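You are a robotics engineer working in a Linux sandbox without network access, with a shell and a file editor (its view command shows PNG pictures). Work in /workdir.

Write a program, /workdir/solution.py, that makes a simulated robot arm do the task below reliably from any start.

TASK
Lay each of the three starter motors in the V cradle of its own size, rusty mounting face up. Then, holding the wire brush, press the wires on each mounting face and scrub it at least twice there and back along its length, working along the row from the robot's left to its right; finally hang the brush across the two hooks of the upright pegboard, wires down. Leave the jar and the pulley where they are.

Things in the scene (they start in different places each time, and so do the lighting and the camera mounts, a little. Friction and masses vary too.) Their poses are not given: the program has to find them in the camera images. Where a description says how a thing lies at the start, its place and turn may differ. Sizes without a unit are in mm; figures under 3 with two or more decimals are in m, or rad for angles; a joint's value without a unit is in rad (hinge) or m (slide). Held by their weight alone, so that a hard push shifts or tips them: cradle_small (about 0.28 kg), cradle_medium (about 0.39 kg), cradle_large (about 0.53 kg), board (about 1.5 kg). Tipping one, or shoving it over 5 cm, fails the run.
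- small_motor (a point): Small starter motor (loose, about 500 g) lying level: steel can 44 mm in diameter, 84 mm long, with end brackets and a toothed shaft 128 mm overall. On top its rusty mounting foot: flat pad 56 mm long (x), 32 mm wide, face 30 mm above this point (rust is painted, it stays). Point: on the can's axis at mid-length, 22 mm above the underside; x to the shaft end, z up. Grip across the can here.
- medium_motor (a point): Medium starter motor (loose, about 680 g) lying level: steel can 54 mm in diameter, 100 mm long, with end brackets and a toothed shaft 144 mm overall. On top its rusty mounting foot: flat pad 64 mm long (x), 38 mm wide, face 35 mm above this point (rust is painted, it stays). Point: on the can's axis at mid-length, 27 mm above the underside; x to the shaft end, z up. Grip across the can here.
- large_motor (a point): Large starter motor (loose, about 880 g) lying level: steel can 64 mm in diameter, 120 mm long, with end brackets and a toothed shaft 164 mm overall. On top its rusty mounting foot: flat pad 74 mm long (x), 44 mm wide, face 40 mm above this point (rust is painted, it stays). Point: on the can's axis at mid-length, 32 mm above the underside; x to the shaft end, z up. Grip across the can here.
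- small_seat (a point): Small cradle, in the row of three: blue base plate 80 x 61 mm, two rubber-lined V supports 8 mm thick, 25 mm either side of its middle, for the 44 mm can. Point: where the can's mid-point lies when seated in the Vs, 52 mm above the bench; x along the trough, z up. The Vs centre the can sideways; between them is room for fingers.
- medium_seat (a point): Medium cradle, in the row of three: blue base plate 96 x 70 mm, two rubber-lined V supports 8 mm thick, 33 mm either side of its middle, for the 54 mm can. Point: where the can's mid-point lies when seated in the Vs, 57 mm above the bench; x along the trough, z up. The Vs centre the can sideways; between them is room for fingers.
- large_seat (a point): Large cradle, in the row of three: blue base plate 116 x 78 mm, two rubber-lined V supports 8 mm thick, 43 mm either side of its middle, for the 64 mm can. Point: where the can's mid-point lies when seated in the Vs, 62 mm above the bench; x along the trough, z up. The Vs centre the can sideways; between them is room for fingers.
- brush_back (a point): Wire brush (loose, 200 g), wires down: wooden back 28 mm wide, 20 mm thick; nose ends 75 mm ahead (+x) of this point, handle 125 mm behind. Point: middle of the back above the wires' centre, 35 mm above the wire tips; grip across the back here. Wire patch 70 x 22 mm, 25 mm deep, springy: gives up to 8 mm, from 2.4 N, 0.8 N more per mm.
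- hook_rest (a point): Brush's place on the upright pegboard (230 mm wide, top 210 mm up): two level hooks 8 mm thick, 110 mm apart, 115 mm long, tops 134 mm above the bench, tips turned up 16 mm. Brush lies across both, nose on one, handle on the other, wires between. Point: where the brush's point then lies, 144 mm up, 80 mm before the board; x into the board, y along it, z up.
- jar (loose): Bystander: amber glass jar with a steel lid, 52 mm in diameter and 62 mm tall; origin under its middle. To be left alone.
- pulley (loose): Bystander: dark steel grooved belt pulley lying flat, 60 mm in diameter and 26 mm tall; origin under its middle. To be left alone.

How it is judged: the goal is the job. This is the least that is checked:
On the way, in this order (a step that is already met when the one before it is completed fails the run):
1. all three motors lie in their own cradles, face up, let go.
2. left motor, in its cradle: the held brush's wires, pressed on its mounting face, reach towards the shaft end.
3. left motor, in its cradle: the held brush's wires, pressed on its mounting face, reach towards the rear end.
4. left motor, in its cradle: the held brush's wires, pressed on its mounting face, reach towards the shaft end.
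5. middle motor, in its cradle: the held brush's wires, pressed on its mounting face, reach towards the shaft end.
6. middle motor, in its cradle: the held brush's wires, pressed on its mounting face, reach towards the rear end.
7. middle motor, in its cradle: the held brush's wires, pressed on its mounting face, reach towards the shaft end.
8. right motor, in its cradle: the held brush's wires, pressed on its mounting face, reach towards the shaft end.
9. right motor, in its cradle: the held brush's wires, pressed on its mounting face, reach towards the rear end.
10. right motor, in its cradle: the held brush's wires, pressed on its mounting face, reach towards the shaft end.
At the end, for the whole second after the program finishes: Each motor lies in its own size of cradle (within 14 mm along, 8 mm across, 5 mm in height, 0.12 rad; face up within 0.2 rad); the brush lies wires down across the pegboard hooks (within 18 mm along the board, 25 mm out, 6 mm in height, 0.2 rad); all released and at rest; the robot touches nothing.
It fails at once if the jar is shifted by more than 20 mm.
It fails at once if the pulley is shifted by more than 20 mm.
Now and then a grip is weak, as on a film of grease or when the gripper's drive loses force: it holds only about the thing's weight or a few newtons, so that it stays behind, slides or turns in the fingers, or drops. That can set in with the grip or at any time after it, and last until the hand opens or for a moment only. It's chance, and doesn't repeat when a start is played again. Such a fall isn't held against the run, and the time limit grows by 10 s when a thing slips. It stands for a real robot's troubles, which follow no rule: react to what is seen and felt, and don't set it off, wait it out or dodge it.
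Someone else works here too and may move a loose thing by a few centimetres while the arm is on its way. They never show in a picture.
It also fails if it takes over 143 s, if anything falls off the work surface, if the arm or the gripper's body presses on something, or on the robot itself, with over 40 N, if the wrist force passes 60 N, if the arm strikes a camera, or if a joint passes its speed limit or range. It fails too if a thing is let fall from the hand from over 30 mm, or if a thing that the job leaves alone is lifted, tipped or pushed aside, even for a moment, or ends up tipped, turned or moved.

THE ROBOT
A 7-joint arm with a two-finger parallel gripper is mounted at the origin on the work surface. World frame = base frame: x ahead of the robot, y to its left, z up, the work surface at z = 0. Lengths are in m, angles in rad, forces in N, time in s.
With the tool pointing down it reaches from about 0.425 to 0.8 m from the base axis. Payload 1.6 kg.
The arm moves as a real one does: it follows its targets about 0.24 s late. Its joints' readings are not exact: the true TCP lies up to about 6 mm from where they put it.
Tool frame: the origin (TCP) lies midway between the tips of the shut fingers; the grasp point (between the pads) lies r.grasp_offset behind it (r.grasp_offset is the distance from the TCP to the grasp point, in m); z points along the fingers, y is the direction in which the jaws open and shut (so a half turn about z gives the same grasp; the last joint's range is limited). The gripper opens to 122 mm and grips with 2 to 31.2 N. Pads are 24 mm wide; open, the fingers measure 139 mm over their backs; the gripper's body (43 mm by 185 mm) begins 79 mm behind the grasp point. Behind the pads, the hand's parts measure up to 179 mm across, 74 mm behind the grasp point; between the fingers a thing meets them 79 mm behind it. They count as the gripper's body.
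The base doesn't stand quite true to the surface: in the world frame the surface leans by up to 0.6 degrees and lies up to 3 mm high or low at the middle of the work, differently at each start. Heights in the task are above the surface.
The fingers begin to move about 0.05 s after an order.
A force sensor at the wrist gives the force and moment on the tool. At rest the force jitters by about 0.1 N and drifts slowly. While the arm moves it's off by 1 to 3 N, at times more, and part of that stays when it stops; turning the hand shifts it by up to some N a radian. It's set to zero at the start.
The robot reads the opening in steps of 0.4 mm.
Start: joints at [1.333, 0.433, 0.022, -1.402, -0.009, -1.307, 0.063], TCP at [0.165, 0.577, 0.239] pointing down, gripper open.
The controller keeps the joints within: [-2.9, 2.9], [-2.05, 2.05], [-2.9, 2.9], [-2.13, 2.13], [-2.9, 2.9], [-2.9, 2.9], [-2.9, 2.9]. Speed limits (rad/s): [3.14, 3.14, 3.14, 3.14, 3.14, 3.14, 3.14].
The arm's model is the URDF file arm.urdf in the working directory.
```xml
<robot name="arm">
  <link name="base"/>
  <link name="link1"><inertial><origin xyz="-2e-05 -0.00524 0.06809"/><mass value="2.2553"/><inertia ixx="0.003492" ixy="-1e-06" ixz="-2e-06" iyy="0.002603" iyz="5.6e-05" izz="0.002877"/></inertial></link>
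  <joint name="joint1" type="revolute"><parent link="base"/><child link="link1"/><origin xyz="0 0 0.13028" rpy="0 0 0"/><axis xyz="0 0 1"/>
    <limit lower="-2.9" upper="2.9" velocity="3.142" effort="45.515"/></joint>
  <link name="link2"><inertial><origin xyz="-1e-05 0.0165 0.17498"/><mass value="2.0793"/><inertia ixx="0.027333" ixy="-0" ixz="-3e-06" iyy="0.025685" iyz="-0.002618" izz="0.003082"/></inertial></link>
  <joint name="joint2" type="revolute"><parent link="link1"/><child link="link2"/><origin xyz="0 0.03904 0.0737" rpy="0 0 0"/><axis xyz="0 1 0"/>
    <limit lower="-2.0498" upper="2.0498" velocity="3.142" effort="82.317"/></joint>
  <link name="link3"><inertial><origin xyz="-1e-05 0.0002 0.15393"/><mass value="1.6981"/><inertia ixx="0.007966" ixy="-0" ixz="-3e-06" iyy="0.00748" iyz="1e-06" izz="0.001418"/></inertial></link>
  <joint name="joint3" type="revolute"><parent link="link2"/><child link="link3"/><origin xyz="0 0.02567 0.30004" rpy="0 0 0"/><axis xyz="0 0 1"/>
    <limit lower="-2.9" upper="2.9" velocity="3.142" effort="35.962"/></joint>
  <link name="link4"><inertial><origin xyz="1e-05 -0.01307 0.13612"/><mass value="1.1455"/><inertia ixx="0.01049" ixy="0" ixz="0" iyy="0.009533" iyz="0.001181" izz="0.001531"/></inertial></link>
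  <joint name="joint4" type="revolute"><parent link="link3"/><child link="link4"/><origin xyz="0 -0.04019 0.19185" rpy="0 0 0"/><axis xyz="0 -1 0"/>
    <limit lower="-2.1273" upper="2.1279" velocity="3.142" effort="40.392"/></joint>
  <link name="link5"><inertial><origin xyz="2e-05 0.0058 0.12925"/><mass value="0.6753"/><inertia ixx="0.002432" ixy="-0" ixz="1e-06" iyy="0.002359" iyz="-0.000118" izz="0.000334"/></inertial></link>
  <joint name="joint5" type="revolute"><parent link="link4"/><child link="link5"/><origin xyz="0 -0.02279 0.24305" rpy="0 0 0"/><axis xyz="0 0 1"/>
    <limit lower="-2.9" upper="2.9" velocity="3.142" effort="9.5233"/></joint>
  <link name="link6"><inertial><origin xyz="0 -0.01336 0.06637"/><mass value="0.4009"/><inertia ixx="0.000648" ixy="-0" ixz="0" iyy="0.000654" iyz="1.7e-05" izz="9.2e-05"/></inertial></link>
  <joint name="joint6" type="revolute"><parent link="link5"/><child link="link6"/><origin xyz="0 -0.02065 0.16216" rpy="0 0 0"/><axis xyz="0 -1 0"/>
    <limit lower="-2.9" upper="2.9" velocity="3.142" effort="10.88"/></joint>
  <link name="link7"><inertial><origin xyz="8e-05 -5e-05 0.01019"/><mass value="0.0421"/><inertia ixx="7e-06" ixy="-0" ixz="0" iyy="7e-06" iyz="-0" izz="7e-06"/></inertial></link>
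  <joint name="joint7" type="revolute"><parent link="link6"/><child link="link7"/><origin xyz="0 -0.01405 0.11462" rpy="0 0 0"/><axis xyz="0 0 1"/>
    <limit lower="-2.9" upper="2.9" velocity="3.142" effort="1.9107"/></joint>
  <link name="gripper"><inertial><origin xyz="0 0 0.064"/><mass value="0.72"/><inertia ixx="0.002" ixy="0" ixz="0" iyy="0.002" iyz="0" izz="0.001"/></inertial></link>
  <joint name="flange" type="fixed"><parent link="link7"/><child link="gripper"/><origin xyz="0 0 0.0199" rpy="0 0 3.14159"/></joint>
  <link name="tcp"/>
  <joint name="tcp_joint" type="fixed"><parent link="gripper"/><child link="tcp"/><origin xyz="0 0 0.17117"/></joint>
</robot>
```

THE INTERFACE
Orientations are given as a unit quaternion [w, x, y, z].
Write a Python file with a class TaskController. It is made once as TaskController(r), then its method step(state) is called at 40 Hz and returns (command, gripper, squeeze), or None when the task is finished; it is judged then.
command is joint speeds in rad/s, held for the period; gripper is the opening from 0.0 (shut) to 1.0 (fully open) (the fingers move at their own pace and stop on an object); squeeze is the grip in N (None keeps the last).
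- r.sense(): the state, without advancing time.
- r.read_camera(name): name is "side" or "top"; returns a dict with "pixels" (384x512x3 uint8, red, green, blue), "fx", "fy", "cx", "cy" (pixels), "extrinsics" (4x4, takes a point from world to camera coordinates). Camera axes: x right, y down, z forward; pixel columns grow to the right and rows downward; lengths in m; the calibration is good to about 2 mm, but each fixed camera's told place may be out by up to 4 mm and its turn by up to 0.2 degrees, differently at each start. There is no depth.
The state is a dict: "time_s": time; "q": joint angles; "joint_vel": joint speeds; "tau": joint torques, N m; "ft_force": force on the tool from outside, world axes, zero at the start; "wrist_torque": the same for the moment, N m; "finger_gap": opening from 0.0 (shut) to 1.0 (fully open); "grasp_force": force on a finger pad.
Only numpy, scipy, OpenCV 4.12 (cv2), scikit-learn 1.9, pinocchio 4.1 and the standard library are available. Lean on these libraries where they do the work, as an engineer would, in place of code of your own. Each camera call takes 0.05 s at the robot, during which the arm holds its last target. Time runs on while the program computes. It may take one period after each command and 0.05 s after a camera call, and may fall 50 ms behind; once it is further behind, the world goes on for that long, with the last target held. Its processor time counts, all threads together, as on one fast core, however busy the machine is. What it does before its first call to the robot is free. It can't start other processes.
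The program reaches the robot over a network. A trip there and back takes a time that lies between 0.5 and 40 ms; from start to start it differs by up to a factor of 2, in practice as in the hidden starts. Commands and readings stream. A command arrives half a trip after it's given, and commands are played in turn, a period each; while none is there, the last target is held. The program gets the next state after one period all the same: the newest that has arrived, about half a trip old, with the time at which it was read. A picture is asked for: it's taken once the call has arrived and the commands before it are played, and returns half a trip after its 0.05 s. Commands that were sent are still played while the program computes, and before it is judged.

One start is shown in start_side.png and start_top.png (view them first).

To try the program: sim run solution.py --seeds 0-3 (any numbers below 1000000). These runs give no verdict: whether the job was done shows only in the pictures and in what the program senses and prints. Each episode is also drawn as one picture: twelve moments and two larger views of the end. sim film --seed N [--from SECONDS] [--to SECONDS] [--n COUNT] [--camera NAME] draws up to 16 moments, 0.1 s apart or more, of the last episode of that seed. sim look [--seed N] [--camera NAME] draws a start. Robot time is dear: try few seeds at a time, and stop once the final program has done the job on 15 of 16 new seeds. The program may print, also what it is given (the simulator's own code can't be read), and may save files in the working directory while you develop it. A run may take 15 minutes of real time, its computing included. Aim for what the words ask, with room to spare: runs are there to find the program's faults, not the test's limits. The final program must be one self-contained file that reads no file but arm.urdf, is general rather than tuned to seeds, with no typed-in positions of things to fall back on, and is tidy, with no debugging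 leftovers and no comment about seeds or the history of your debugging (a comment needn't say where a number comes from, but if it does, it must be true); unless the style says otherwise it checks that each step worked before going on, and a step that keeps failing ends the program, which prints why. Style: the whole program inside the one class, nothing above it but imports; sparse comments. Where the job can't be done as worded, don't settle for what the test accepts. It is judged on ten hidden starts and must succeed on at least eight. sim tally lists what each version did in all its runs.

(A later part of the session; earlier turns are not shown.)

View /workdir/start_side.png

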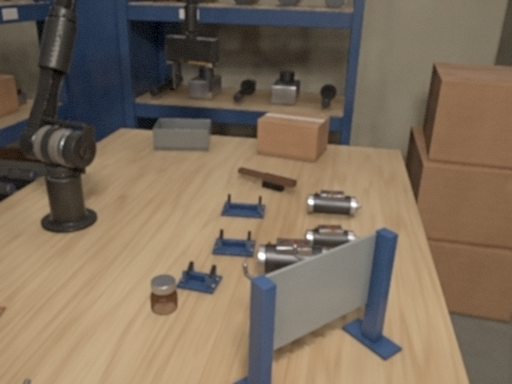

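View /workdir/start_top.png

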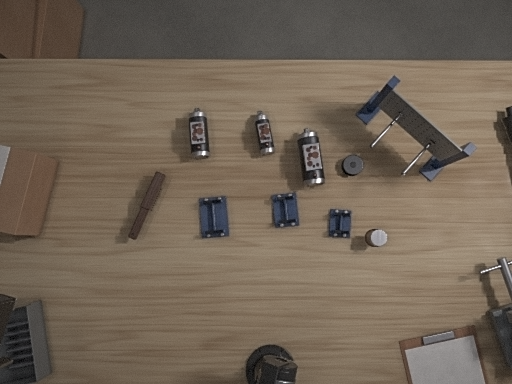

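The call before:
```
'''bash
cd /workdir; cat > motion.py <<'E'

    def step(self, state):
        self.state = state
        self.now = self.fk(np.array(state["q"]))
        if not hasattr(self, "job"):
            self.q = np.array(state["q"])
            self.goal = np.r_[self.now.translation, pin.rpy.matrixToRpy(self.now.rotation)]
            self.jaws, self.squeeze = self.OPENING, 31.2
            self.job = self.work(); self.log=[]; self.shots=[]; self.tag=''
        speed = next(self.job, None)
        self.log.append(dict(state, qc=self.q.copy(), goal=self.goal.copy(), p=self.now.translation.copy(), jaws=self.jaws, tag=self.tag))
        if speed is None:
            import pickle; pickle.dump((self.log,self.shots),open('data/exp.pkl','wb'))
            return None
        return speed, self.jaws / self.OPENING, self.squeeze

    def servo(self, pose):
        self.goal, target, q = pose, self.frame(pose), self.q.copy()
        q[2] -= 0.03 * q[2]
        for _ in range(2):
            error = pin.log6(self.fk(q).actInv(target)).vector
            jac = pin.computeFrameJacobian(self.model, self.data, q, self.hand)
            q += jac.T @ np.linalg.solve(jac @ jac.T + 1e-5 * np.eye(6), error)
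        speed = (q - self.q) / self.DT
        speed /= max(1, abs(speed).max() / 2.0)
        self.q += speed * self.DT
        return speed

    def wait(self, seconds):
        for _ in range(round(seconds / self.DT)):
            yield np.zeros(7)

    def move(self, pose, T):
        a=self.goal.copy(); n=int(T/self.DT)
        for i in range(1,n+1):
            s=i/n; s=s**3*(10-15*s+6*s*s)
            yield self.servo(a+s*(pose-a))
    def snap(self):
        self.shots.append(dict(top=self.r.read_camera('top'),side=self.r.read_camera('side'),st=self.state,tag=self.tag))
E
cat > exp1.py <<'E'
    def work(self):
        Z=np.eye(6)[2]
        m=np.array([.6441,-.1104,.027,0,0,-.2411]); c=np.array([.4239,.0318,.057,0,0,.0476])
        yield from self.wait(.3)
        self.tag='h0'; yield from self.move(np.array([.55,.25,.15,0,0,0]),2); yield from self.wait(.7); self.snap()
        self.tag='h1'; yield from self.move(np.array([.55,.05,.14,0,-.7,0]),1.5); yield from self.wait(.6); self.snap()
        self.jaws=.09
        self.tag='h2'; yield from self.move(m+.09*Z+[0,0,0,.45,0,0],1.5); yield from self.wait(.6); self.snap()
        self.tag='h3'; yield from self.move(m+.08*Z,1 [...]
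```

View /workdir/pics/a.png

```text
seed 0: ran (26.56 s)
  peaks (forces smoothed over 0.04 s; joint_speed as a share of its limit): {'wrist_N': 23.1, 'joint_speed': 0.65}
seed 0 drawn, picture: /workdir/pics/film_13_0.png
1 run
0.00  [161.6 578.3 243.7] [0. 0. 0.] [0. 0. 0.] [-0. -0. -0.] 122.0 122.0 0.0
0.15  [161.6 578.3 243.7] [0.  0.1 0.1] [ 0.07  0.16 -0.  ] [-0.   -0.02  0.  ] 122.0 122.0 0.0
0.30 h0 [161.6 578.3 243.7] [-0.   0.2  0.1] [-0.12  0.02  0.09] [ 0.01 -0.    0.  ] 122.0 122.0 0.0
0.45 h0 [163.8 576.4 243.1] [-2.3  2.1  0.7] [0.14 0.04 0.24] [ 0.01 -0.   -0.01] 122.0 122.0 0.0
0.60 h0 [174.4 567.4 240.6] [-12.5  10.9   3.4] [-0.34  0.06  0.02] [ 0.01 -0.01 -0.01] 122.0 122.0 0.0
0.75 h0 [196.8 548.5 235.2] [-30.   26.2  10.3] [-1.93  0.    1.48] [ 0.05  0.05 -0.01] 122.0 122.0 0.0
0.90 h0 [231.5 519.2 226.8] [-47.5  42.1  15.4] [-1.39  0.01  0.41] [ 0.04  0.04 -0.01] 122.0 122.0 0.0
1.05 h0 [276.6 481.1 215.9] [-63.   57.2  20.2] [-0.43  0.89  1.29] [ 0.03  0.02 -0.  ] 122.0 122.0 0.0
1.20 h0 [328.6 437.2 203.4] [-77.3  70.6  24.2] [0.8  1.76 0.21] [0.03 0.01 0.  ] 122.0 122.0 0.0
1.35 h0 [383.  391.2 190.3] [-89.7  82.   27.5] [-1.37  1.85 -1.51] [0.02 0.02 0.01] 122.0 122.0 0.0
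1.50 h0 [435.  347.2 177.7] [-98.9  90.5  29.9] [-0.01  1.63  0.62] [0.02 0.02 0.  ] 122.0 122.0 0.0
1.65 h0 [480.1 309.1 166.9] [-100.8   92.8   34.1] [-0.53  1.03  2.51] [ 0.01  0.02 -0.01] 122.0 122.0 0.0
1.80 h0 [514.7 279.8 158.5] [-92.2  85.9  33.8] [-1.99  0.92  0.53] [ 0.01  0.03 -0.  ] 122.0 122.0 0.0
1.95 h0 [537.1 260.9 153.1] [-74.7  64.3  26.3] [ 0.38 -0.91 -0.06] [-0.04  0.09 -0.01] 122.0 122.0 0.0
2.10 h0 [547.7 251.9 150.5] [-40.3  36.2  18.5] [-0.59  0.28  1.5 ] [ 0.04 -0.02 -0.01] 122.0 122.0 0.0
2.25 h0 [550. 250. 150.] [-11.6  -0.4  13. ] [ 0.58 -2.48  1.69] [-0.14 -0.04 -0.  ] 122.0 122.0 0.0
2.40 h0 [550. 250. 150.] [-4.3 -3.5  9.5] [-1.11 -0.5   0.13] [ 0.02  0.04 -0.01] 122.0 122.0 0.0
2.55 h0 [550. 250. 150.] [ 0.3 -2.8  8.5] [-1.04 -0.76  0.74] [-0.02  0.04 -0.01] 122.0 122.0 0.0
2.70 h0 [550. 250. 150.] [ 1.1 -2.1  7.3] [-0.93 -0.44  0.4 ] [-0.02  0.03 -0.01] 122.0 122.0 0.0
2.85 h0 [550. 250. 150.] [ 1.3 -1.7  6.6] [-1.03 -0.91  0.7 ] [-0.02  0.03 -0.  ] 122.0 122.0 0.0
3.00 h1 [550. 250. 150.] [ 1.3 -1.4  6.3] [-0.98 -0.97  0.7 ] [-0.01  0.03  0.  ] 122.0 122.0 0.0
3.25 h1 [550.  247.4 149.9] [1.1 1.6 6.4] [-0.73 -0.76  0.74] [-0.01  0.03 -0.01] 122.0 122.0 0.0
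3.40 h1 [550.  235.7 149.3] [ 2.4 11.8  7. ] [-1.57 -0.76  1.38] [ 0.    0.06 -0.01] 122.0 122.0 0.0
3.55 h1 [550.  212.8 148.1] [ 3.1 25.7  3.5] [-0.61 -1.09 -0.44] [-0.    0.06 -0.01] 122.0 122.0 0.0
3.70 h1 [550.  180.7 146.5] [ 2.4 41.6  4.2] [-0.88 -0.75  1.05] [ 0.02  0.06 -0.01] 122.0 122.0 0.0
3.85 h1 [550.  143.8 144.7] [ 3.2 52.3  4.9] [ 0.2  -0.58  0.91] [ 0.01  0.12 -0.02] 122.0 122.0 0.0
4.00 h1 [550.  107.8 142.9] [ 4.3 54.3  5.2] [-2.03  0.24  0.24] [ 0.01  0.19 -0.01] 122.0 122.0 0.0
4.15 h1 [550.   78.3 141.4] [ 5.5 46.4  5.3] [-0.42 -2.03 -0.15] [ 0.01  0.26 -0.02] 122.0 122.0 0.0
4.30 h1 [550.   59.2 140.5] [12.  33.1  9.7] [-0.7  -1.39  0.26] [-0.01  0.35 -0.02] 122.0 122.0 0.0
4.45 h1 [550.   51.  140.1] [28.4 19.  27. ] [ 0.09 -1.   -0.7 ] [-0.07  0.34 -0.07] 122.0 122.0 0.0
4.60 h1 [550.  50. 140.] [39.4 12.  38.6] [-0.19 -0.35  0.21] [-0.01  0.38 -0.02] 122.0 122.0 0.0
4.75 h1 [550.  50. 140.] [44.6  8.7 44.6] [-0.81 -1.44  0.58] [-0.02  0.39 -0.04] 122.0 122.0 0.0
4.90 h1 [550.  50. 140.] [45.7 10.  45.8] [-0.53 -0.83  0.1 ] [-0.01  0.41 -0.02] 122.0 122.0 0.0
5.05 h1 [550.  50. 140.] [45.8 11.7 45.7] [-0.78 -0.78 -0.01] [-0.01  0.41 -0.03] 122.0 122.0 0.0
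5.20 h2 [550.  50. 140.] [45.8 12.8 45.6] [-0.86 -0.99 -0.08] [-0.02  0.41 -0.03] 90.0 122.0 0.0
5.46 h2 [551.2  47.9 139.7] [44.5 15.2 45.9] [-0.87 -0.94  0.17] [-0.02  0.41 -0.03] 90.0 109.8 0.0
5.61 h2 [556.7  38.5 138.4] [38.2 26.9 43.3] [-1.36 -0.47  0.17] [-0.03  0.46 -0.03] 90.0 91.5 0.0
5.76 h2 [567.5  20.2 135.7] [28.8 37.4 40.3] [-0.96 -1.6   0.09] [-0.04  0.43 -0.04] 90.0 90.0 0.0
5.91 h2 [582.6  -5.6 132. ] [17.6 51.9 38.2] [-0.5  -1.22  0.45] [-0.04  0.4  -0.02] 90.0 90.0 0.0
6.06 h2 [600.  -35.2 127.8] [ 8.2 67.6 36.4] [-0.55  0.03  0.21] [-0.01  0.37  0.01] 90.0 90.0 0.0
6.21 h2 [616.9 -64.  123.6] [ 7.2 69.9 37.2] [-1.96 -0.35  1.24] [0.01 0.3  0.02] 90.0 90.0 0.0
6.36 h2 [630.8 -87.7 120.3] [13.  50.7 33.3] [-1.27 -0.15  0.45] [-0.03  0.26  0.02] 90.0 90.0 0.0
6.51 h2 [ 639.8 -103.   118.1] [20.4 14.6 32.2] [-3.67 -1.45  0.17] [-0.1   0.18 -0.01] 90.0 90.0 0.0
6.66 h2 [ 643.6 -109.6  117.1] [26.4 -7.4 32.2] [ 1.03 -0.78  0.45] [-0.2   0.14 -0.02] 90.0 90.0 0.0
6.81 h2 [ 644.1 -110.4  117. ] [ 31.  -20.8  32. ] [-0.53 -1.42  0.5 ] [-0.22  0.14 -0.01] 90.0 90.0 0.0
6.96 h2 [ 644.1 -110.4  117. ] [ 33.2 -26.5  32.5] [-1.31 -0.7   0.82] [-0.23  0.15  0.  ] 90.0 90.0 0.0
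7.11 h2 [ 644.1 -110.4  117. ] [ 36.5 -23.3  35.4] [-1.1   0.18  1.02] [-0.21  0.12  0.  ] 90.0 90.0 0.0
7.26 h2 [ 644.1 -110.4  117. ] [ 38.2 -19.8  36.7] [-0.89  0.09  0.42] [-0.22  0.14  0.01] 90.0 90.0 0.0
7.41 h3 [ 644.1 -110.4  117. ] [ 38.9 -18.1  37.2] [-1.11  0.12  0.84] [-0.22  0.12  0.01] 90.0 90.0 0.0
7.66 h3 [ 644.1 -110.4  116.6] [ 38.6 -21.5  37.5] [-0.86 -0.02  0.69] [-0.2   0.12  0.01] 90.0 90.0 0.0
7.81 h3 [ 644.1 -110.4  115. ] [ 37.6 -26.   36.9] [-0.4   0.42  0.57] [-0.2   0.12  0.  ] 90.0 90.0 0.0
7.96 h3 [ 644.1 -110.4  112.5] [ 36.  -29.5  33.6] [-1.31 -0.52  0.31] [-0.24  0.15  0.  ] 90.0 90.0 0.0
8.11 h3 [ 644.1 -110.4  109.8] [ 36.9 -24.7  33.8] [-0.98 -0.41  1.3 ] [-0.15  0.11 -0.  ] 90.0 90.0 0.0
8.26 h3 [ 644.1 -110.4  107.8] [ 37.6 -20.5  33.3] [-0.28 -0.8   0.68] [-0.11  0.1   0.  ] 90.0 90.0 0.0
8.41 h3 [ 644.1 -110.4  107. ] [ 39.4 -10.7  33. ] [-1.11 -1.51  0.85] [-0.15  0.1  -0.01] 90.0 90.0 0.0
8.56 h3 [ 644.1 -110.4  107. ] [41.9 -0.7 35. ] [-1.07 -0.14  0.64] [0.   0.09 0.  ] 90.0 90.0 0.0
8.71 h3 [ 644.1 -110.4  107. ] [41.5 -6.7 36.9] [-0.82 -0.82  1.29] [-0.01  0.07 -0.01] 90.0 90.0 0.0
8.86 h3 [ 644.1 -110.4  107. ] [41.1 -9.4 37.7] [-1.1  -0.12  0.2 ] [ 0.    0.07 -0.01] 90.0 90.0 0.0
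9.01 h3 [ 644.1 -110.4  107. ] [ 41.  -10.4  38. ] [-0.94 -0.25  0.86] [-0.    0.08 -0.01] 90.0 90.0 0.0
9.27 down [ 644.1 -110.4  106.9] [ 41.1 -10.5  39.5] [-0.7  -0.25  0.83] [ 0.01  0.08 -0.02] 90.0 90.0 0.0
9.42 down [ 644.1 -110.4  104.9] [ 41.2 -10.9  42.3] [-0.83 -0.35  0.78] [-0.    0.07 -0.01] 90.0 90.0 0.0
9.57 down [ 644.1 -110.4   98.7] [ 41.3 -10.6  48.8] [-0.8  -0.35  0.66] [ 0.01  0.09 -0.01] 90.0 90.0 0.0
9.72 down [ 644.1 -110.4   88.2] [ 42.8 -10.4  59.5] [-1.32 -0.46  0.35] [0.   0.08 0.  ] 90.0 90.0 0.0
9.87 down [ 644.1 -110.4   74.5] [ 45.7 -10.7  67.6] [-0.87 -0.34  0.85] [ 0.01  0.06 -0.01] 90.0 90.0 0.0
10.02 down [ 644.1 -110.4   59.5] [ 45.2 -10.4  67. ] [-1.37  0.67 -0.32] [ 0.01  0.09 -0.01] 90.0 90.0 0.0
10.17 down [ 644.1 -110.4   45.8] [ 45.2 -10.3  64. ] [-1.33  0.77  0.36] [ 0.01  0.08 -0.01] 90.0 90.0 0.0
10.32 down [ 644.1 -110.4   35.3] [ 45.6 -10.2  59. ] [-0.98 -0.79  0.62] [-0.    0.08 -0.  ] 90.0 90.0 0.0
10.47 down [ 644.1 -110.4   29.1] [ 46.2 -10.2  52.4] [-0.34  0.3   0.46] [ 0.01  0.08 -0.  ] 90.0 90.0 0.0
10.62 down [ 644.1 -110.4   27.1] [ 46.7 -10.2  45.5] [-0.57 -0.7   0.61] [ 0.01  0.08 -0.  ] 90.0 90.0 0.0
10.77 down [ 644.1 -110.4   27. ] [ 47.  -10.2  40.8] [-1.3  -0.38  0.93] [ 0.01  0.08 -0.02] 90.0 90.0 0.0
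10.92 down [ 644.1 -110.4   27. ] [ 47.2 -10.1  39.1] [-0.71 -0.23  0.74] [ 0.01  0.07 -0.01] 90.0 90.0 0.0
11.07 down [ 644.1 -110.4   27. ] [ 47.2 -10.2  38.5] [-0.8  -0.09  0.58] [ 0.01  0.08 -0.02] 90.0 90.0 0.0
11.22 down [ 644.1 -110.4   27. ] [ 47.2 -10.2  38.2] [-1.13 -0.05  0.33] [ 0.01  0.08 -0.01] 90.0 90.0 0.0
11.32 close [ 644.1 -110.4   27. ] [ 47.2 -10.2  38.2] [-1.13 -0.3   0.53] [ 0.01  0.08 -0.01] 89.0 90.0 0.0
11.37 close [ 644.1 -110.4   27. ] [ 47.2 -10.2  38.1] [-1.13 -0.21  0.61] [ 0.01  0.08 -0.01] 87.0 90.0 0.0
11.42 close [ 644.1 -110.4   27. ] [ 47.2 -10.2  38.1] [-1.06 -0.38  0.52] [ 0.01  0.08 -0.01] 85.0 88.8 0.0
11.47 close [ 644.1 -110.4   27. ] [ 47.2 -10.2  38.1] [-1.1  -0.19  0.47] [ 0.    0.08 -0.01] 83.0 87.3 0.0
11.52 close [ 644.1 -110.4   27. ] [ 47.2 -10.2  38.1] [-1.04 -0.18  0.59] [ 0.01  0.08 -0.02] 81.0 85.4 0.0
11.57 close [ 644.1 -110.4   27. ] [ 47.2 -10.2  38.1] [-1.02 -0.13  0.61] [ 0.02  0.08 -0.01] 79.0 83.5 0.0
11.62 close [ 644.1 -110.4   27. ] [ 47.2 -10.2  38.1] [-1.1  -0.19  0.52] [ 0.01  0.08 -0.  ] 77.0 81.6 0.0
11.67 close [ 644.1 -110.4   27. ] [ 47.1 -10.2  38. ] [-1.09 -0.29  0.64] [ 0.01  0.08 -0.01] 75.0 79.3 0.0
11.72 close [ 644.1 -110.4   27. ] [ 47.1 -10.2  38. ] [-1.08 -0.18  0.57] [ 0.01  0.08 -0.01] 73.0 77.4 0.0
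11.77 close [ 644.1 -110.4   27. ] [ 47.1 -10.2  38. ] [-1.01 -0.24  0.54] [ 0.01  0.08 -0.01] 71.0 75.5 0.0
11.82 close [ 644.1 -110.4   27. ] [ 47.1 -10.2  38. ] [-0.94 -0.24  0.47] [0.02 0.08 0.  ] 69.0 73.6 0.0
11.87 close [ 644.1 -110.4   27. ] [ 47.1 -10.2  38. ] [-1.1  -0.26  0.66] [ 0.01  0.08 -0.01] 67.0 71.3 0.0
11.92 close [ 644.1 -110.4   27. ] [ 47.1 -10.2  38. ] [-0.91 -0.22  0.6 ] [ 0.    0.08 -0.01] 65.0 69.4 0.0
11.97 close [ 644.1 -110.4   27. ] [ 47.1 -10.2  38. ] [-1.01 -0.1   0.54] [ 0.    0.09 -0.01] 63.0 67.5 0.0
12.02 close [ 644.1 -110.4   27. ] [ 47.1 -10.2  38. ] [-0.92 -0.15  0.49] [ 0.    0.08 -0.01] 61.0 65.6 0.0
12.07 close [ 644.1 -110.4   27. ] [ 47.1 -10.2  38. ] [-0.85 -0.3   0.59] [ 0.01  0.07 -0.01] 59.0 63.3 0.0
12.12 close [ 644.1 -110.4   27. ] [ 47.1 -10.2  38. ] [-0.87 -0.15  0.52] [ 0.01  0.07 -0.01] 57.0 61.4 0.0
12.17 close [ 644.1 -110.4   27. ] [ 47.1 -10.2  38. ] [-0.98 -0.19  0.54] [0.01 0.09 0.  ] 55.0 59.5 0.0
12.22 close [ 644.1 -110.4   27. ] [ 47.1 -10.3  38. ] [-1.2  -0.54  0.72] [-0.04  0.09 -0.  ] 53.0 57.6 0.1
12.27 close [ 644.1 -110.4   27. ] [ 47.1 -10.5  38.1] [-0.99 -0.51  0.57] [-0.05  0.08 -0.  ] 51.0 55.3 0.1
12.32 close [ 644.1 -110.4   27. ] [ 46.9 -11.1  38.1] [-1.2  -0.8   0.57] [-0.15  0.14 -0.01] 49.0 53.4 0.3
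12.37 close [ 644.1 -110.4   27. ] [ 46.6 -11.9  38. ] [-1.54 -0.49  0.62] [-0.11  0.19 -0.  ] 47.0 51.5 0.3
12.42 close [ 644.1 -110.4   27. ] [ 46.4 -13.   38. ] [-1.96  0.22  0.84] [-0.03  0.16 -0.02] 45.0 49.6 0.2
12.47 close [ 644.1 -110.4   27. ] [ 46.4 -14.1  38.1] [-1.25  0.23  0.96] [-0.01  0.1  -0.01] 0.0 47.3 0.1
12.52 close [ 644.1 -110.4   27. ] [ 46.1 -15.1  38.1] [-1.25  0.06  0.72] [-0.11  0.18 -0.02] 0.0 44.6 0.3
12.57 close [ 644.1 -110.4   27. ] [ 45.3 -17.   38. ] [-2.08 -0.43  0.92] [-0.23  0.27 -0.02] 0.0 37.4 0.6
12.62 close [ 644.1 -110.4   27. ] [ 46.  -18.   39.1] [-2.63  0.43  7.73] [0.13 0.33 0.1 ] 0.0 28.6 9.3
12.67 close [ 644.1 -110.4   27. ] [ 47.  -17.6  41.5] [-4.5   0.17 15.35] [0.11 0.6  0.03] 0.0 19.4 12.8
12.72 close [ 644.1 -110.4   27. ] [ 48.1 -17.   43.1] [-5.03  0.47 20.08] [0.25 0.61 0.04] 0.0 9.5 13.2
12.77 close [ 644.1 -110.4   27. ] [ 49.  -16.3  44.2] [-5.97 -0.23 23.27] [-0.29  0.93 -0.04] 0.0 3.4 11.6
12.82 close [ 644.1 -110.4   27. ] [ 48.9 -16.7  44.9] [-5.56  0.92 22.44] [ 0.1   0.8  -0.01] 0.0 1.1 11.1
12.87 close [ 644.1 -110.4   27. ] [ 48.8 -17.1  44.9] [-5.59  1.16 22.12] [ 0.26  0.74 -0.04] 0.0 0.4 10.9
12.92 close [ 644.1 -110.4   27. ] [ 48.8 -17.1  44.9] [-5.52  0.99 21.95] [ 0.21  0.77 -0.01] 0.0 0.4 11.0
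13.12 lift [ 644.1 -110.4   27.8] [ 48.8 -17.   44.2] [-5.45  1.04 21.99] [ 0.13  0.76 -0.02] 0.0 0.4 10.8
13.27 lift [ 644.1 -110.4   36.3] [ 48.8 -17.   35.7] [-4.75  0.91 20.61] [ 0.15  0.63 -0.02] 0.0 0.4 10.2
13.42 lift [ 644.1 -110.4   55.6] [ 48.7 -16.9  16.7] [-1.   -1.08 10.9 ] [-0.25  0.05 -0.02] 0.0 0.4 5.1
13.57 lift [ 644.1 -110.4   80.4] [ 40.1 -16.1  -6.4] [-4.92 -1.83 -2.79] [-0.19 -0.35 -0.06] 0.0 0.4 3.3
13.72 lift [ 644.1 -110.4  102.3] [ 41.2 -12.1  -5.2] [-1.28  0.6   0.2 ] [-0.    0.03  0.  ] 0.0 0.4 0.0
13.87 lift [ 644.1 -110.4  114.6] [43.  -6.7 10.7] [-1.7  -0.32  1.07] [ 0.02  0.08 -0.  ] 0.0 0.4 0.0
14.02 lift [ 644.1 -110.4  117. ] [42.9 -4.1 27.8] [-1.44  0.17  1.29] [ 0.03  0.06 -0.  ] 0.0 0.4 0.0
14.17 lift [ 644.1 -110.4  117. ] [41.3 -8.1 36.8] [-0.97  0.1   1.26] [ 0.    0.07 -0.01] 0.0 0.4 0.0
14.32 lift [ 644.1 -110.4  117. ] [40.8 -8.4 39.3] [-1.09 -0.11  0.82] [ 0.01  0.08 -0.01] 0.0 0.4 0.0
14.47 lift [ 644.1 -110.4  117. ] [40.9 -7.9 40.2] [-0.8  -0.34  0.77] [ 0.    0.07 -0.01] 0.0 0.4 0.0
14.62 lift [ 644.1 -110.4  117. ] [41.1 -7.3 40.7] [-0.91 -0.34  0.6 ] [ 0.02  0.07 -0.  ] 0.0 0.4 0.0
14.88 carry [ 642.2 -109.2  117. ] [43.  -8.8 41. ] [-0.78 -0.43  0.32] [ 0.01  0.06 -0.  ] 0.0 0.4 0.0
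15.03 carry [ 631.3 -102.2  117. ] [ 53.6 -16.8  42.1] [-1.25 -0.37  0.08] [ 0.02  0.08 -0.01] 0.0 0.4 0.0
15.18 carry [608.2 -87.2 117. ] [ 71.1 -31.4  43. ] [-0.55  0.09  0.94] [-0.01  0.05 -0.  ] 0.0 0.4 0.0
15.32 carry [574.2 -65.3 117. ] [ 88.4 -47.   41.7] [-1.7  -0.58 -0.28] [-0.03  0.06 -0.01] 0.0 0.4 0.0
15.47 carry [534.  -39.3 117. ] [104.7 -51.6  41.4] [-0.43 -0.61  0.85] [-0.    0.07 -0.02] 0.0 0.4 0.0
15.62 carry [493.8 -13.3 117. ] [112.3 -52.5  41.1] [ 1.21 -0.32  0.98] [ 0.    0.06 -0.01] 0.0 0.4 0.0
15.78 carry [459.8   8.6 117. ] [109.9 -46.   40.6] [-0.18  0.21  0.81] [-0.01  0.1  -0.01] 0.0 0.4 0.0
15.93 carry [436.7  23.6 117. ] [ 97.9 -31.6  40. ] [-0.07 -0.2  -0.72] [-0.01  0.1  -0.01] 0.0 0.4 0.0
16.07 carry [425.8  30.6 117. ] [ 80.2 -18.9  39.4] [-0.48 -0.85  1.09] [-0.01  0.1  -0.01] 0.0 0.4 0.0
16.23 carry [423.9  31.8 117. ] [63.7 -6.6 38.6] [-0.76 -0.64  0.49] [-0.    0.11 -0.  ] 0.0 0.4 0.0
16.38 carry [423.9  31.8 114.8] [54.5  0.5 38.6] [-1.54 -0.97  0.57] [-0.01  0.1  -0.01] 0.0 0.4 0.0
16.52 carry [423.9  31.8 104.6] [51.3  3.7 46.3] [-0.89 -0.05  0.72] [-0.02  0.08 -0.01] 0.0 0.4 0.0
16.68 carry [423.9  31.8  89.3] [51.4  5.9 57.3] [-1.16  0.24  1.6 ] [-0.01  0.06 -0.  ] 0.0 0.4 0.0
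16.82 carry [423.9  31.8  76.7] [51.6  5.7 56.3] [-0.43  0.19  1.56] [-0.01  0.07 -0.  ] 0.0 0.4 0.0
16.98 carry [423.9  31.8  72.1] [52.   5.5 46. ] [-1.39 -0.48  0.58] [-0.02  0.08 -0.01] 0.0 0.4 0.0
17.12 carry [423.9  31.8  72. ] [52.5  5.4 36.5] [-1.13 -0.16  1.47] [-0.01  0.09 -0.01] 0.0 0.4 0.0
17.27 carry [423.9  31.8  72. ] [52.8  5.4 32.9] [-0.82 -0.56  0.6 ] [-0.01  0.08 -0.01] 0.0 0.4 0.0
17.43 carry [423.9  31.8  72. ] [52.9  5.4 31.8] [-1.06 -0.61  0.46] [-0.01  0.09 -0.01] 0.0 0.4 0.0
17.57 carry [423.9  31.8  72. ] [52.9  5.4 31.4] [-1.16 -0.7   0.44] [-0.02  0.08 -0.01] 0.0 0.4 0.0
17.77 seat [423.9  31.8  71.5] [52.9  5.4 31.8] [-1.04 -0.63  0.49] [-0.01  0.09 -0.  ] 0.0 0.4 0.0
17.82 seat [423.9  31.8  71. ] [52.9  5.4 32.3] [-0.99 -0.69  0.55] [-0.01  0.09 -0.01] 0.0 0.4 0.0
17.88 seat [423.9  31.8  70.5] [52.9  5.3 32.7] [-1.04 -0.53  0.42] [-0.02  0.08 -0.02] 0.0 0.4 0.0
17.93 seat [423.9  31.8  70. ] [53.   5.2 33. ] [-1.04 -0.43  0.61] [-0.02  0.09 -0.  ] 0.0 0.4 0.0
17.98 seat [423.9  31.8  69.5] [52.9  5.2 33.2] [-1.19 -0.38  0.84] [-0.02  0.08 -0.02] 0.0 0.4 0.0
18.02 seat [423.9  31.8  69. ] [52.9  5.4 33.3] [-1.05 -0.55  0.7 ] [-0.01  0.08 -0.02] 0.0 0.4 0.0
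18.07 seat [423.9  31.8  68.5] [53.   5.4 33.4] [-0.84 -0.24  0.84] [-0.02  0.07 -0.01] 0.0 0.4 0.0
18.12 seat [423.9  31.8  68. ] [53.   5.4 33.4] [-0.95 -0.45  0.67] [-0.02  0.08 -0.01] 0.0 0.4 0.0
18.18 seat [423.9  31.8  67.5] [53.   5.4 33.4] [-0.87 -0.57  0.43] [-0.01  0.07 -0.  ] 0.0 0.4 0.0
18.23 seat [423.9  31.8  67. ] [53.1  5.4 33.4] [-1.15 -0.89  0.62] [-0.02  0.08 -0.01] 0.0 0.4 0.0
18.27 seat [423.9  31.8  66.5] [53.1  5.4 33.4] [-1.01 -0.58  0.67] [-0.01  0.08 -0.  ] 0.0 0.4 0.0
18.32 seat [423.9  31.8  66. ] [53.1  5.4 33.4] [-0.76 -0.59  0.93] [-0.02  0.07 -0.01] 0.0 0.4 0.0
18.38 seat [423.9  31.8  65.5] [53.2  5.4 33.4] [-0.84 -0.46  1.03] [-0.01  0.08 -0.01] 0.0 0.4 0.0
18.43 seat [423.9  31.8  65. ] [53.2  5.5 33.3] [-1.17 -0.49  0.99] [-0.01  0.09 -0.  ] 0.0 0.4 0.0
18.48 seat [423.9  31.8  64.5] [53.2  5.5 33.3] [-0.81 -0.6   0.66] [-0.02  0.07 -0.01] 0.0 0.4 0.0
18.52 seat [423.9  31.8  64. ] [53.3  5.5 33.3] [-0.97 -0.66  0.93] [-0.02  0.08 -0.01] 0.0 0.4 0.0
18.57 seat [423.9  31.8  63.5] [53.3  5.5 33.3] [-1.08 -0.41  1.06] [-0.01  0.07 -0.02] 0.0 0.4 0.0
18.62 seat [423.9  31.8  63. ] [53.4  5.5 33.2] [-1.15 -0.14  0.43] [-0.01  0.09 -0.01] 0.0 0.4 0.0
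18.68 seat [423.9  31.8  62.5] [53.4  5.5 33.2] [-0.84 -0.38  0.73] [-0.01  0.07 -0.  ] 0.0 0.4 0.0
18.73 seat [423.9  31.8  62. ] [53.4  5.5 33.2] [-1.08 -0.35  0.7 ] [-0.01  0.09 -0.01] 0.0 0.4 0.0
18.77 seat [423.9  31.8  61.5] [53.5  5.5 33.1] [-0.99 -0.44  0.89] [-0.01  0.08 -0.01] 0.0 0.4 0.0
18.82 seat [423.9  31.8  61. ] [53.5  5.5 33.1] [-1.05  0.03  0.67] [-0.02  0.08 -0.01] 0.0 0.4 0.0
18.88 seat [423.9  31.8  60.5] [53.6  5.5 33.1] [-0.98 -0.23  0.61] [-0.02  0.07 -0.  ] 0.0 0.4 0.0
18.93 seat [423.9  31.8  60. ] [53.6  5.5 33. ] [-0.68 -0.58  0.73] [-0.02  0.07 -0.  ] 0.0 0.4 0.0
18.98 seat [423.9  31.8  59.5] [53.6  5.5 33. ] [-1.03 -0.67  0.51] [-0.03  0.07 -0.01] 0.0 0.4 0.0
19.02 seat [423.9  31.8  59. ] [53.7  5.5 33. ] [-0.96 -0.72  0.58] [-0.02  0.08 -0.  ] 0.0 0.4 0.0
19.07 seat [423.9  31.8  58.5] [53.7  5.5 32.9] [-1.03 -0.77  0.46] [-0.03  0.07 -0.01] 0.0 0.4 0.0
19.12 seat [423.9  31.8  58. ] [53.7  5.5 32.9] [-1.01 -0.75  0.93] [-0.02  0.08 -0.01] 0.0 0.4 0.0
19.18 seat [423.9  31.8  57.5] [53.8  5.5 32.8] [-1.04 -0.27  0.86] [-0.    0.07 -0.01] 0.0 0.4 0.0
19.23 seat [423.9  31.8  57. ] [53.8  5.5 32.8] [-1.08 -0.25  1.03] [-0.01  0.08 -0.01] 0.0 0.4 0.0
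19.27 seat [423.9  31.8  56.5] [53.9  5.6 32.8] [-1.2  -0.36  0.66] [-0.01  0.09 -0.01] 0.0 0.4 0.0
19.32 seat [423.9  31.8  56. ] [53.9  5.6 32.7] [-0.99 -0.49  0.47] [-0.02  0.08 -0.  ] 0.0 0.4 0.0
19.38 seat [423.9  31.8  55.5] [53.9  5.6 32.7] [-1.25 -0.58  0.29] [-0.01  0.08 -0.01] 0.0 0.4 0.0
19.43 seat [423.9  31.8  55. ] [54.   5.6 32.7] [-0.99 -0.35  0.48] [-0.01  0.07 -0.02] 0.0 0.4 0.0
19.48 seat [423.9  31.8  54.5] [54.   5.6 32.6] [-1.13 -0.5   0.48] [-0.02  0.08 -0.02] 0.0 0.4 0.0
19.52 seat [423.9  31.8  54. ] [54.   5.6 32.6] [-0.86 -0.6   0.7 ] [-0.01  0.07 -0.01] 0.0 0.4 0.0
19.57 seat [423.9  31.8  53.5] [54.1  5.6 32.6] [-0.66 -0.36  0.78] [-0.01  0.08 -0.  ] 0.0 0.4 0.0
19.62 seat [423.9  31.8  53. ] [54.1  5.6 32.5] [-0.77 -0.03  0.76] [-0.01  0.07 -0.  ] 0.0 0.4 0.0
19.68 seat [423.9  31.8  52.5] [54.2  5.6 32.5] [-0.97 -0.19  0.61] [-0.    0.08 -0.  ] 0.0 0.4 0.0
19.73 seat [423.9  31.8  52. ] [54.2  5.6 32.4] [-1.11 -0.3   0.93] [-0.01  0.08 -0.01] 0.0 0.4 0.0
19.77 seat [423.9  31.8  51.5] [54.2  5.6 32.4] [-0.94 -0.33  0.86] [-0.01  0.08 -0.01] 0.0 0.4 0.0
19.82 seat [423.9  31.8  51. ] [54.3  5.6 32.4] [-1.13 -0.5   0.68] [-0.01  0.08 -0.  ] 0.0 0.4 0.0
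19.88 seat [423.9  31.8  50.5] [54.3  5.6 32.3] [-1.29 -0.65  0.52] [-0.    0.08 -0.01] 0.0 0.4 0.0
19.93 seat [423.9  31.8  50. ] [54.3  5.6 32.3] [-1.   -0.51  0.96] [-0.02  0.07 -0.01] 0.0 0.4 0.0
19.98 seat [423.9  31.8  49.5] [54.4  5.6 32.3] [-0.97 -0.64  0.8 ] [-0.01  0.07 -0.  ] 0.0 0.4 0.0
20.02 seat [423.9  31.8  49. ] [54.4  5.7 32.2] [-1.   -0.39  0.82] [-0.01  0.08 -0.01] 0.0 0.4 0.0
20.07 seat [423.9  31.8  48.5] [54.5  5.7 32.2] [-0.77 -0.2   0.64] [-0.    0.07 -0.01] 0.0 0.4 0.0
20.12 seat [423.9  31.8  48. ] [54.5  5.7 32.2] [-0.93 -0.46  0.88] [-0.01  0.08 -0.01] 0.0 0.4 0.0
20.18 seat [423.9  31.8  47.5] [54.5  5.7 32.1] [-0.85 -0.51  1.05] [-0.01  0.08 -0.01] 0.0 0.4 0.0
20.23 seat [423.9  31.8  47. ] [54.6  5.7 32.1] [-1.22 -0.33  0.71] [-0.01  0.09 -0.01] 0.0 0.4 0.0
20.27 seat [423.9  31.8  46.5] [54.6  5.7 32. ] [-0.83 -0.69  0.63] [-0.01  0.08 -0.01] 0.0 0.4 0.0
20.32 seat [423.9  31.8  46. ] [54.6  5.7 32. ] [-0.79 -0.38  0.62] [-0.02  0.06 -0.01] 0.0 0.4 0.0
20.38 seat [423.9  31.8  45.5] [54.7  5.7 32. ] [-0.81 -0.64  0.74] [-0.02  0.09 -0.01] 0.0 0.4 0.0
20.43 seat [423.9  31.8  45. ] [54.7  5.7 31.9] [-0.87 -0.49  0.66] [-0.01  0.08 -0.01] 0.0 0.4 0.0
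20.48 seat [423.9  31.8  44.5] [54.8  5.7 31.9] [-0.89 -0.5   0.76] [-0.02  0.07 -0.01] 0.0 0.4 0.0
20.52 seat [423.9  31.8  44. ] [54.8  5.7 31.9] [-0.86 -0.74  0.77] [-0.01  0.07 -0.01] 0.0 0.4 0.0
20.57 seat [423.9  31.8  43.5] [54.8  5.7 31.8] [-0.66 -0.52  0.72] [-0.02  0.08 -0.02] 0.0 0.4 0.0
20.62 seat [423.9  31.8  43. ] [54.9  5.7 31.8] [-0.68 -0.5   0.45] [-0.01  0.07 -0.  ] 0.0 0.4 0.0
20.68 seat [423.9  31.8  42.5] [54.9  5.7 31.7] [-0.58 -0.4   0.42] [-0.02  0.07 -0.01] 0.0 0.4 0.0
20.73 seat [423.9  31.8  42. ] [54.9  5.7 31.7] [-0.98 -0.33  0.33] [-0.    0.07 -0.  ] 0.0 0.4 0.0
20.77 hold [423.9  31.8  42. ] [55.   5.8 31.2] [-1.11 -0.55  0.81] [-0.01  0.08 -0.01] 0.0 0.4 0.0
20.82 hold [423.9  31.8  42. ] [55.   5.8 30.6] [-1.14 -0.55  0.81] [-0.02  0.08 -0.01] 0.0 0.4 0.0
20.88 hold [423.9  31.8  42. ] [55.   5.8 30.2] [-0.79 -0.62  0.8 ] [-0.01  0.08 -0.01] 0.0 0.4 0.0
20.93 hold [423.9  31.8  42. ] [55.   5.8 29.8] [-1.19 -0.5   0.43] [-0.01  0.09 -0.02] 0.0 0.4 0.0
20.98 hold [423.9  31.8  42. ] [55.   5.8 29.6] [-0.84 -0.52  0.54] [-0.02  0.08 -0.01] 0.0 0.4 0.0
21.02 hold [423.9  31.8  42. ] [55.1  5.8 29.4] [-1.08 -0.28  0.73] [-0.01  0.08 -0.  ] 0.0 0.4 0.0
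21.07 hold [423.9  31.8  42. ] [55.1  5.8 29.3] [-0.84 -0.42  0.64] [-0.02  0.08 -0.  ] 0.0 0.4 0.0
21.12 hold [423.9  31.8  42. ] [55.1  5.8 29.2] [-1.   -0.37  0.77] [-0.01  0.07 -0.01] 0.0 0.4 0.0
21.18 hold [423.9  31.8  42. ] [55.1  5.8 29.2] [-1.07 -0.43  0.82] [-0.    0.09 -0.01] 0.0 0.4 0.0
21.23 hold [423.9  31.8  42. ] [55.1  5.8 29.1] [-0.81 -0.49  0.74] [-0.02  0.08 -0.01] 0.0 0.4 0.0
21.27 hold [423.9  31.8  42. ] [55.1  5.8 29.1] [-0.95 -0.28  0.85] [-0.02  0.08 -0.  ] 0.0 0.4 0.0
21.32 hold [423.9  31.8  42. ] [55.1  5.8 29.1] [-0.91 -0.43  0.67] [-0.01  0.08 -0.  ] 0.0 0.4 0.0
21.38 hold [423.9  31.8  42. ] [55.1  5.8 29.1] [-1.05 -0.38  0.96] [-0.02  0.09 -0.01] 0.0 0.4 0.0
21.43 hold [423.9  31.8  42. ] [55.1  5.8 29. ] [-0.92 -0.26  0.79] [-0.01  0.08 -0.01] 0.0 0.4 0.0
21.48 hold [423.9  31.8  42. ] [55.1  5.8 29. ] [-1.02 -0.29  0.87] [-0.01  0.08 -0.01] 0.0 0.4 0.0
21.52 hold [423.9  31.8  42. ] [55.1  5.8 29. ] [-0.98 -0.21  0.78] [-0.01  0.07 -0.01] 0.0 0.4 0.0
21.68 open [423.9  31.8  42. ] [55.1  5.8 29. ] [-0.95 -0.28  0.68] [-0.01  0.08 -0.01] 80.0 0.4 0.0
21.73 open [423.9  31.8  42. ] [55.1  5.8 29. ] [-0.97 -0.28  0.7 ] [-0.01  0.08 -0.01] 80.0 1.9 0.0
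21.78 open [423.9  31.8  42. ] [55.1  5.8 29. ] [-0.89 -0.32  0.82] [-0.01  0.08 -0.01] 80.0 8.4 0.0
21.83 open [423.9  31.8  42. ] [55.1  5.8 29. ] [-0.97 -0.22  0.8 ] [-0.01  0.08 -0.01] 80.0 17.2 0.0
21.88 open [423.9  31.8  42. ] [55.1  5.8 29. ] [-1.   -0.3   0.95] [-0.01  0.08 -0.01] 80.0 26.3 0.0
21.93 open [423.9  31.8  42. ] [55.1  5.8 29. ] [-0.95 -0.29  0.9 ] [-0.01  0.09 -0.01] 80.0 36.2 0.0
21.98 open [423.9  31.8  42. ] [55.1  5.8 29. ] [-1.   -0.27  0.85] [-0.02  0.08 -0.01] 80.0 45.7 0.0
22.03 open [423.9  31.8  42. ] [55.1  5.8 29. ] [-0.91 -0.27  0.89] [-0.01  0.08 -0.02] 80.0 55.7 0.0
22.08 open [423.9  31.8  42. ] [55.1  5.8 29. ] [-0.99 -0.3   0.88] [-0.02  0.08 -0.01] 80.0 65.6 0.0
22.13 open [423.9  31.8  42. ] [55.1  5.8 29. ] [-0.98 -0.3   0.84] [-0.02  0.09 -0.  ] 80.0 74.3 0.0
22.18 open [423.9  31.8  42. ] [55.1  5.8 29. ] [-0.99 -0.23  0.75] [-0.02  0.08 -0.01] 80.0 78.2 0.0
22.23 open [423.9  31.8  42. ] [55.1  5.8 29. ] [-1.09 -0.25  0.86] [ 0.    0.07 -0.  ] 80.0 79.3 0.0
22.28 up [423.9  31.8  42.3] [55.1  5.8 28.8] [-0.91 -0.3   0.77] [-0.01  0.08 -0.  ] 80.0 79.7 0.0
22.43 up [423.9  31.8  53.9] [55.1  5.8 17.1] [-0.85 -0.18  0.88] [-0.    0.08 -0.01] 80.0 80.1 0.0
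22.58 up [423.9  31.8  86.2] [ 50.1   5.1 -13.4] [-1.89 -0.35 -0.17] [-0.02  0.11 -0.01] 80.0 80.1 0.0
22.73 up [423.9  31.8 125.4] [ 49.5   4.8 -30. ] [-1.6  -0.43  1.73] [-0.01  0.07 -0.01] 80.0 80.1 0.0
22.88 up [423.9  31.8 151.4] [ 48.2   4.5 -21.5] [-0.28  0.5   0.81] [-0.01  0.07 -0.01] 80.0 80.1 0.0
23.03 up [423.9  31.8 157. ] [46.4  4.2  5.2] [-1.79 -0.1   1.42] [-0.01  0.07  0.  ] 80.0 80.1 0.0
23.18 away [424.5  34.8 156.7] [44.1  0.9 23.7] [-1.94 -0.09  0.34] [-0.    0.09 -0.01] 80.0 80.1 0.0
23.33 away [427.6  52.  154.9] [ 41.3 -15.1  33.2] [-0.96 -0.27  0.91] [-0.02  0.08 -0.01] 80.0 80.1 0.0
23.48 away [434.4  88.7 151. ] [ 37.  -45.7  40. ] [-0.76 -0.62  0.5 ] [-0.03  0.08 -0.01] 80.0 80.1 0.0
23.63 away [444.4 142.6 145.3] [ 32.4 -71.6  46.7] [-0.24  0.07  0.16] [-0.04  0.11 -0.  ] 80.0 80.1 0.0
23.78 away [456.2 206.2 138.5] [ 29.1 -88.6  50. ] [0.58 0.27 2.09] [-0.06  0.09 -0.01] 80.0 80.1 0.0
23.93 away [467.9 269.9 131.7] [ 28.1 -93.2  51.8] [ 0.41 -1.86  0.05] [-0.04  0.08 -0.01] 80.0 80.1 0.0
24.08 away [477.9 323.8 126. ] [ 27.4 -79.4  52. ] [-1.55  0.65 -0.12] [-0.03  0.07 -0.01] 80.0 80.1 0.0
24.23 away [484.7 360.5 122.1] [ 26.4 -51.3  50.6] [0.6  1.15 0.73] [0.01 0.08 0.  ] 80.0 80.1 0.0
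24.38 away [487.8 377.7 120.3] [ 28.8 -20.9  47.9] [-1.64 -0.09  0.2 ] [-0.01  0.06 -0.01] 80.0 80.1 0.0
24.53 away [488.4 380.7 120. ] [30.7  7.1 45.2] [-1.12 -1.06  1.51] [-0.01  0.06 -0.01] 80.0 80.1 0.0
24.68 away [488.4 380.7 120. ] [31.5 22.  42.9] [-1.76  0.49  0.84] [-0.    0.09 -0.01] 80.0 80.1 0.0
24.83 away [488.4 380.7 120. ] [34.6 23.3 41.4] [-0.84 -0.36  0.44] [-0.05  0.06 -0.01] 80.0 80.1 0.0
24.98 away [488.4 380.7 120. ] [35.5 23.8 40.5] [-1.12 -0.65  0.73] [-0.04  0.07 -0.  ] 80.0 80.1 0.0
25.13 away [488.4 380.7 120. ] [35.7 24.  40.2] [-0.97 -0.59  0.61] [-0.04  0.06 -0.01] 80.0 80.1 0.0
Traceback (most recent call last):
  File "<string>", line 1, in <module>
    import matplotlib
ModuleNotFoundError: No module named 'matplotlib'
```

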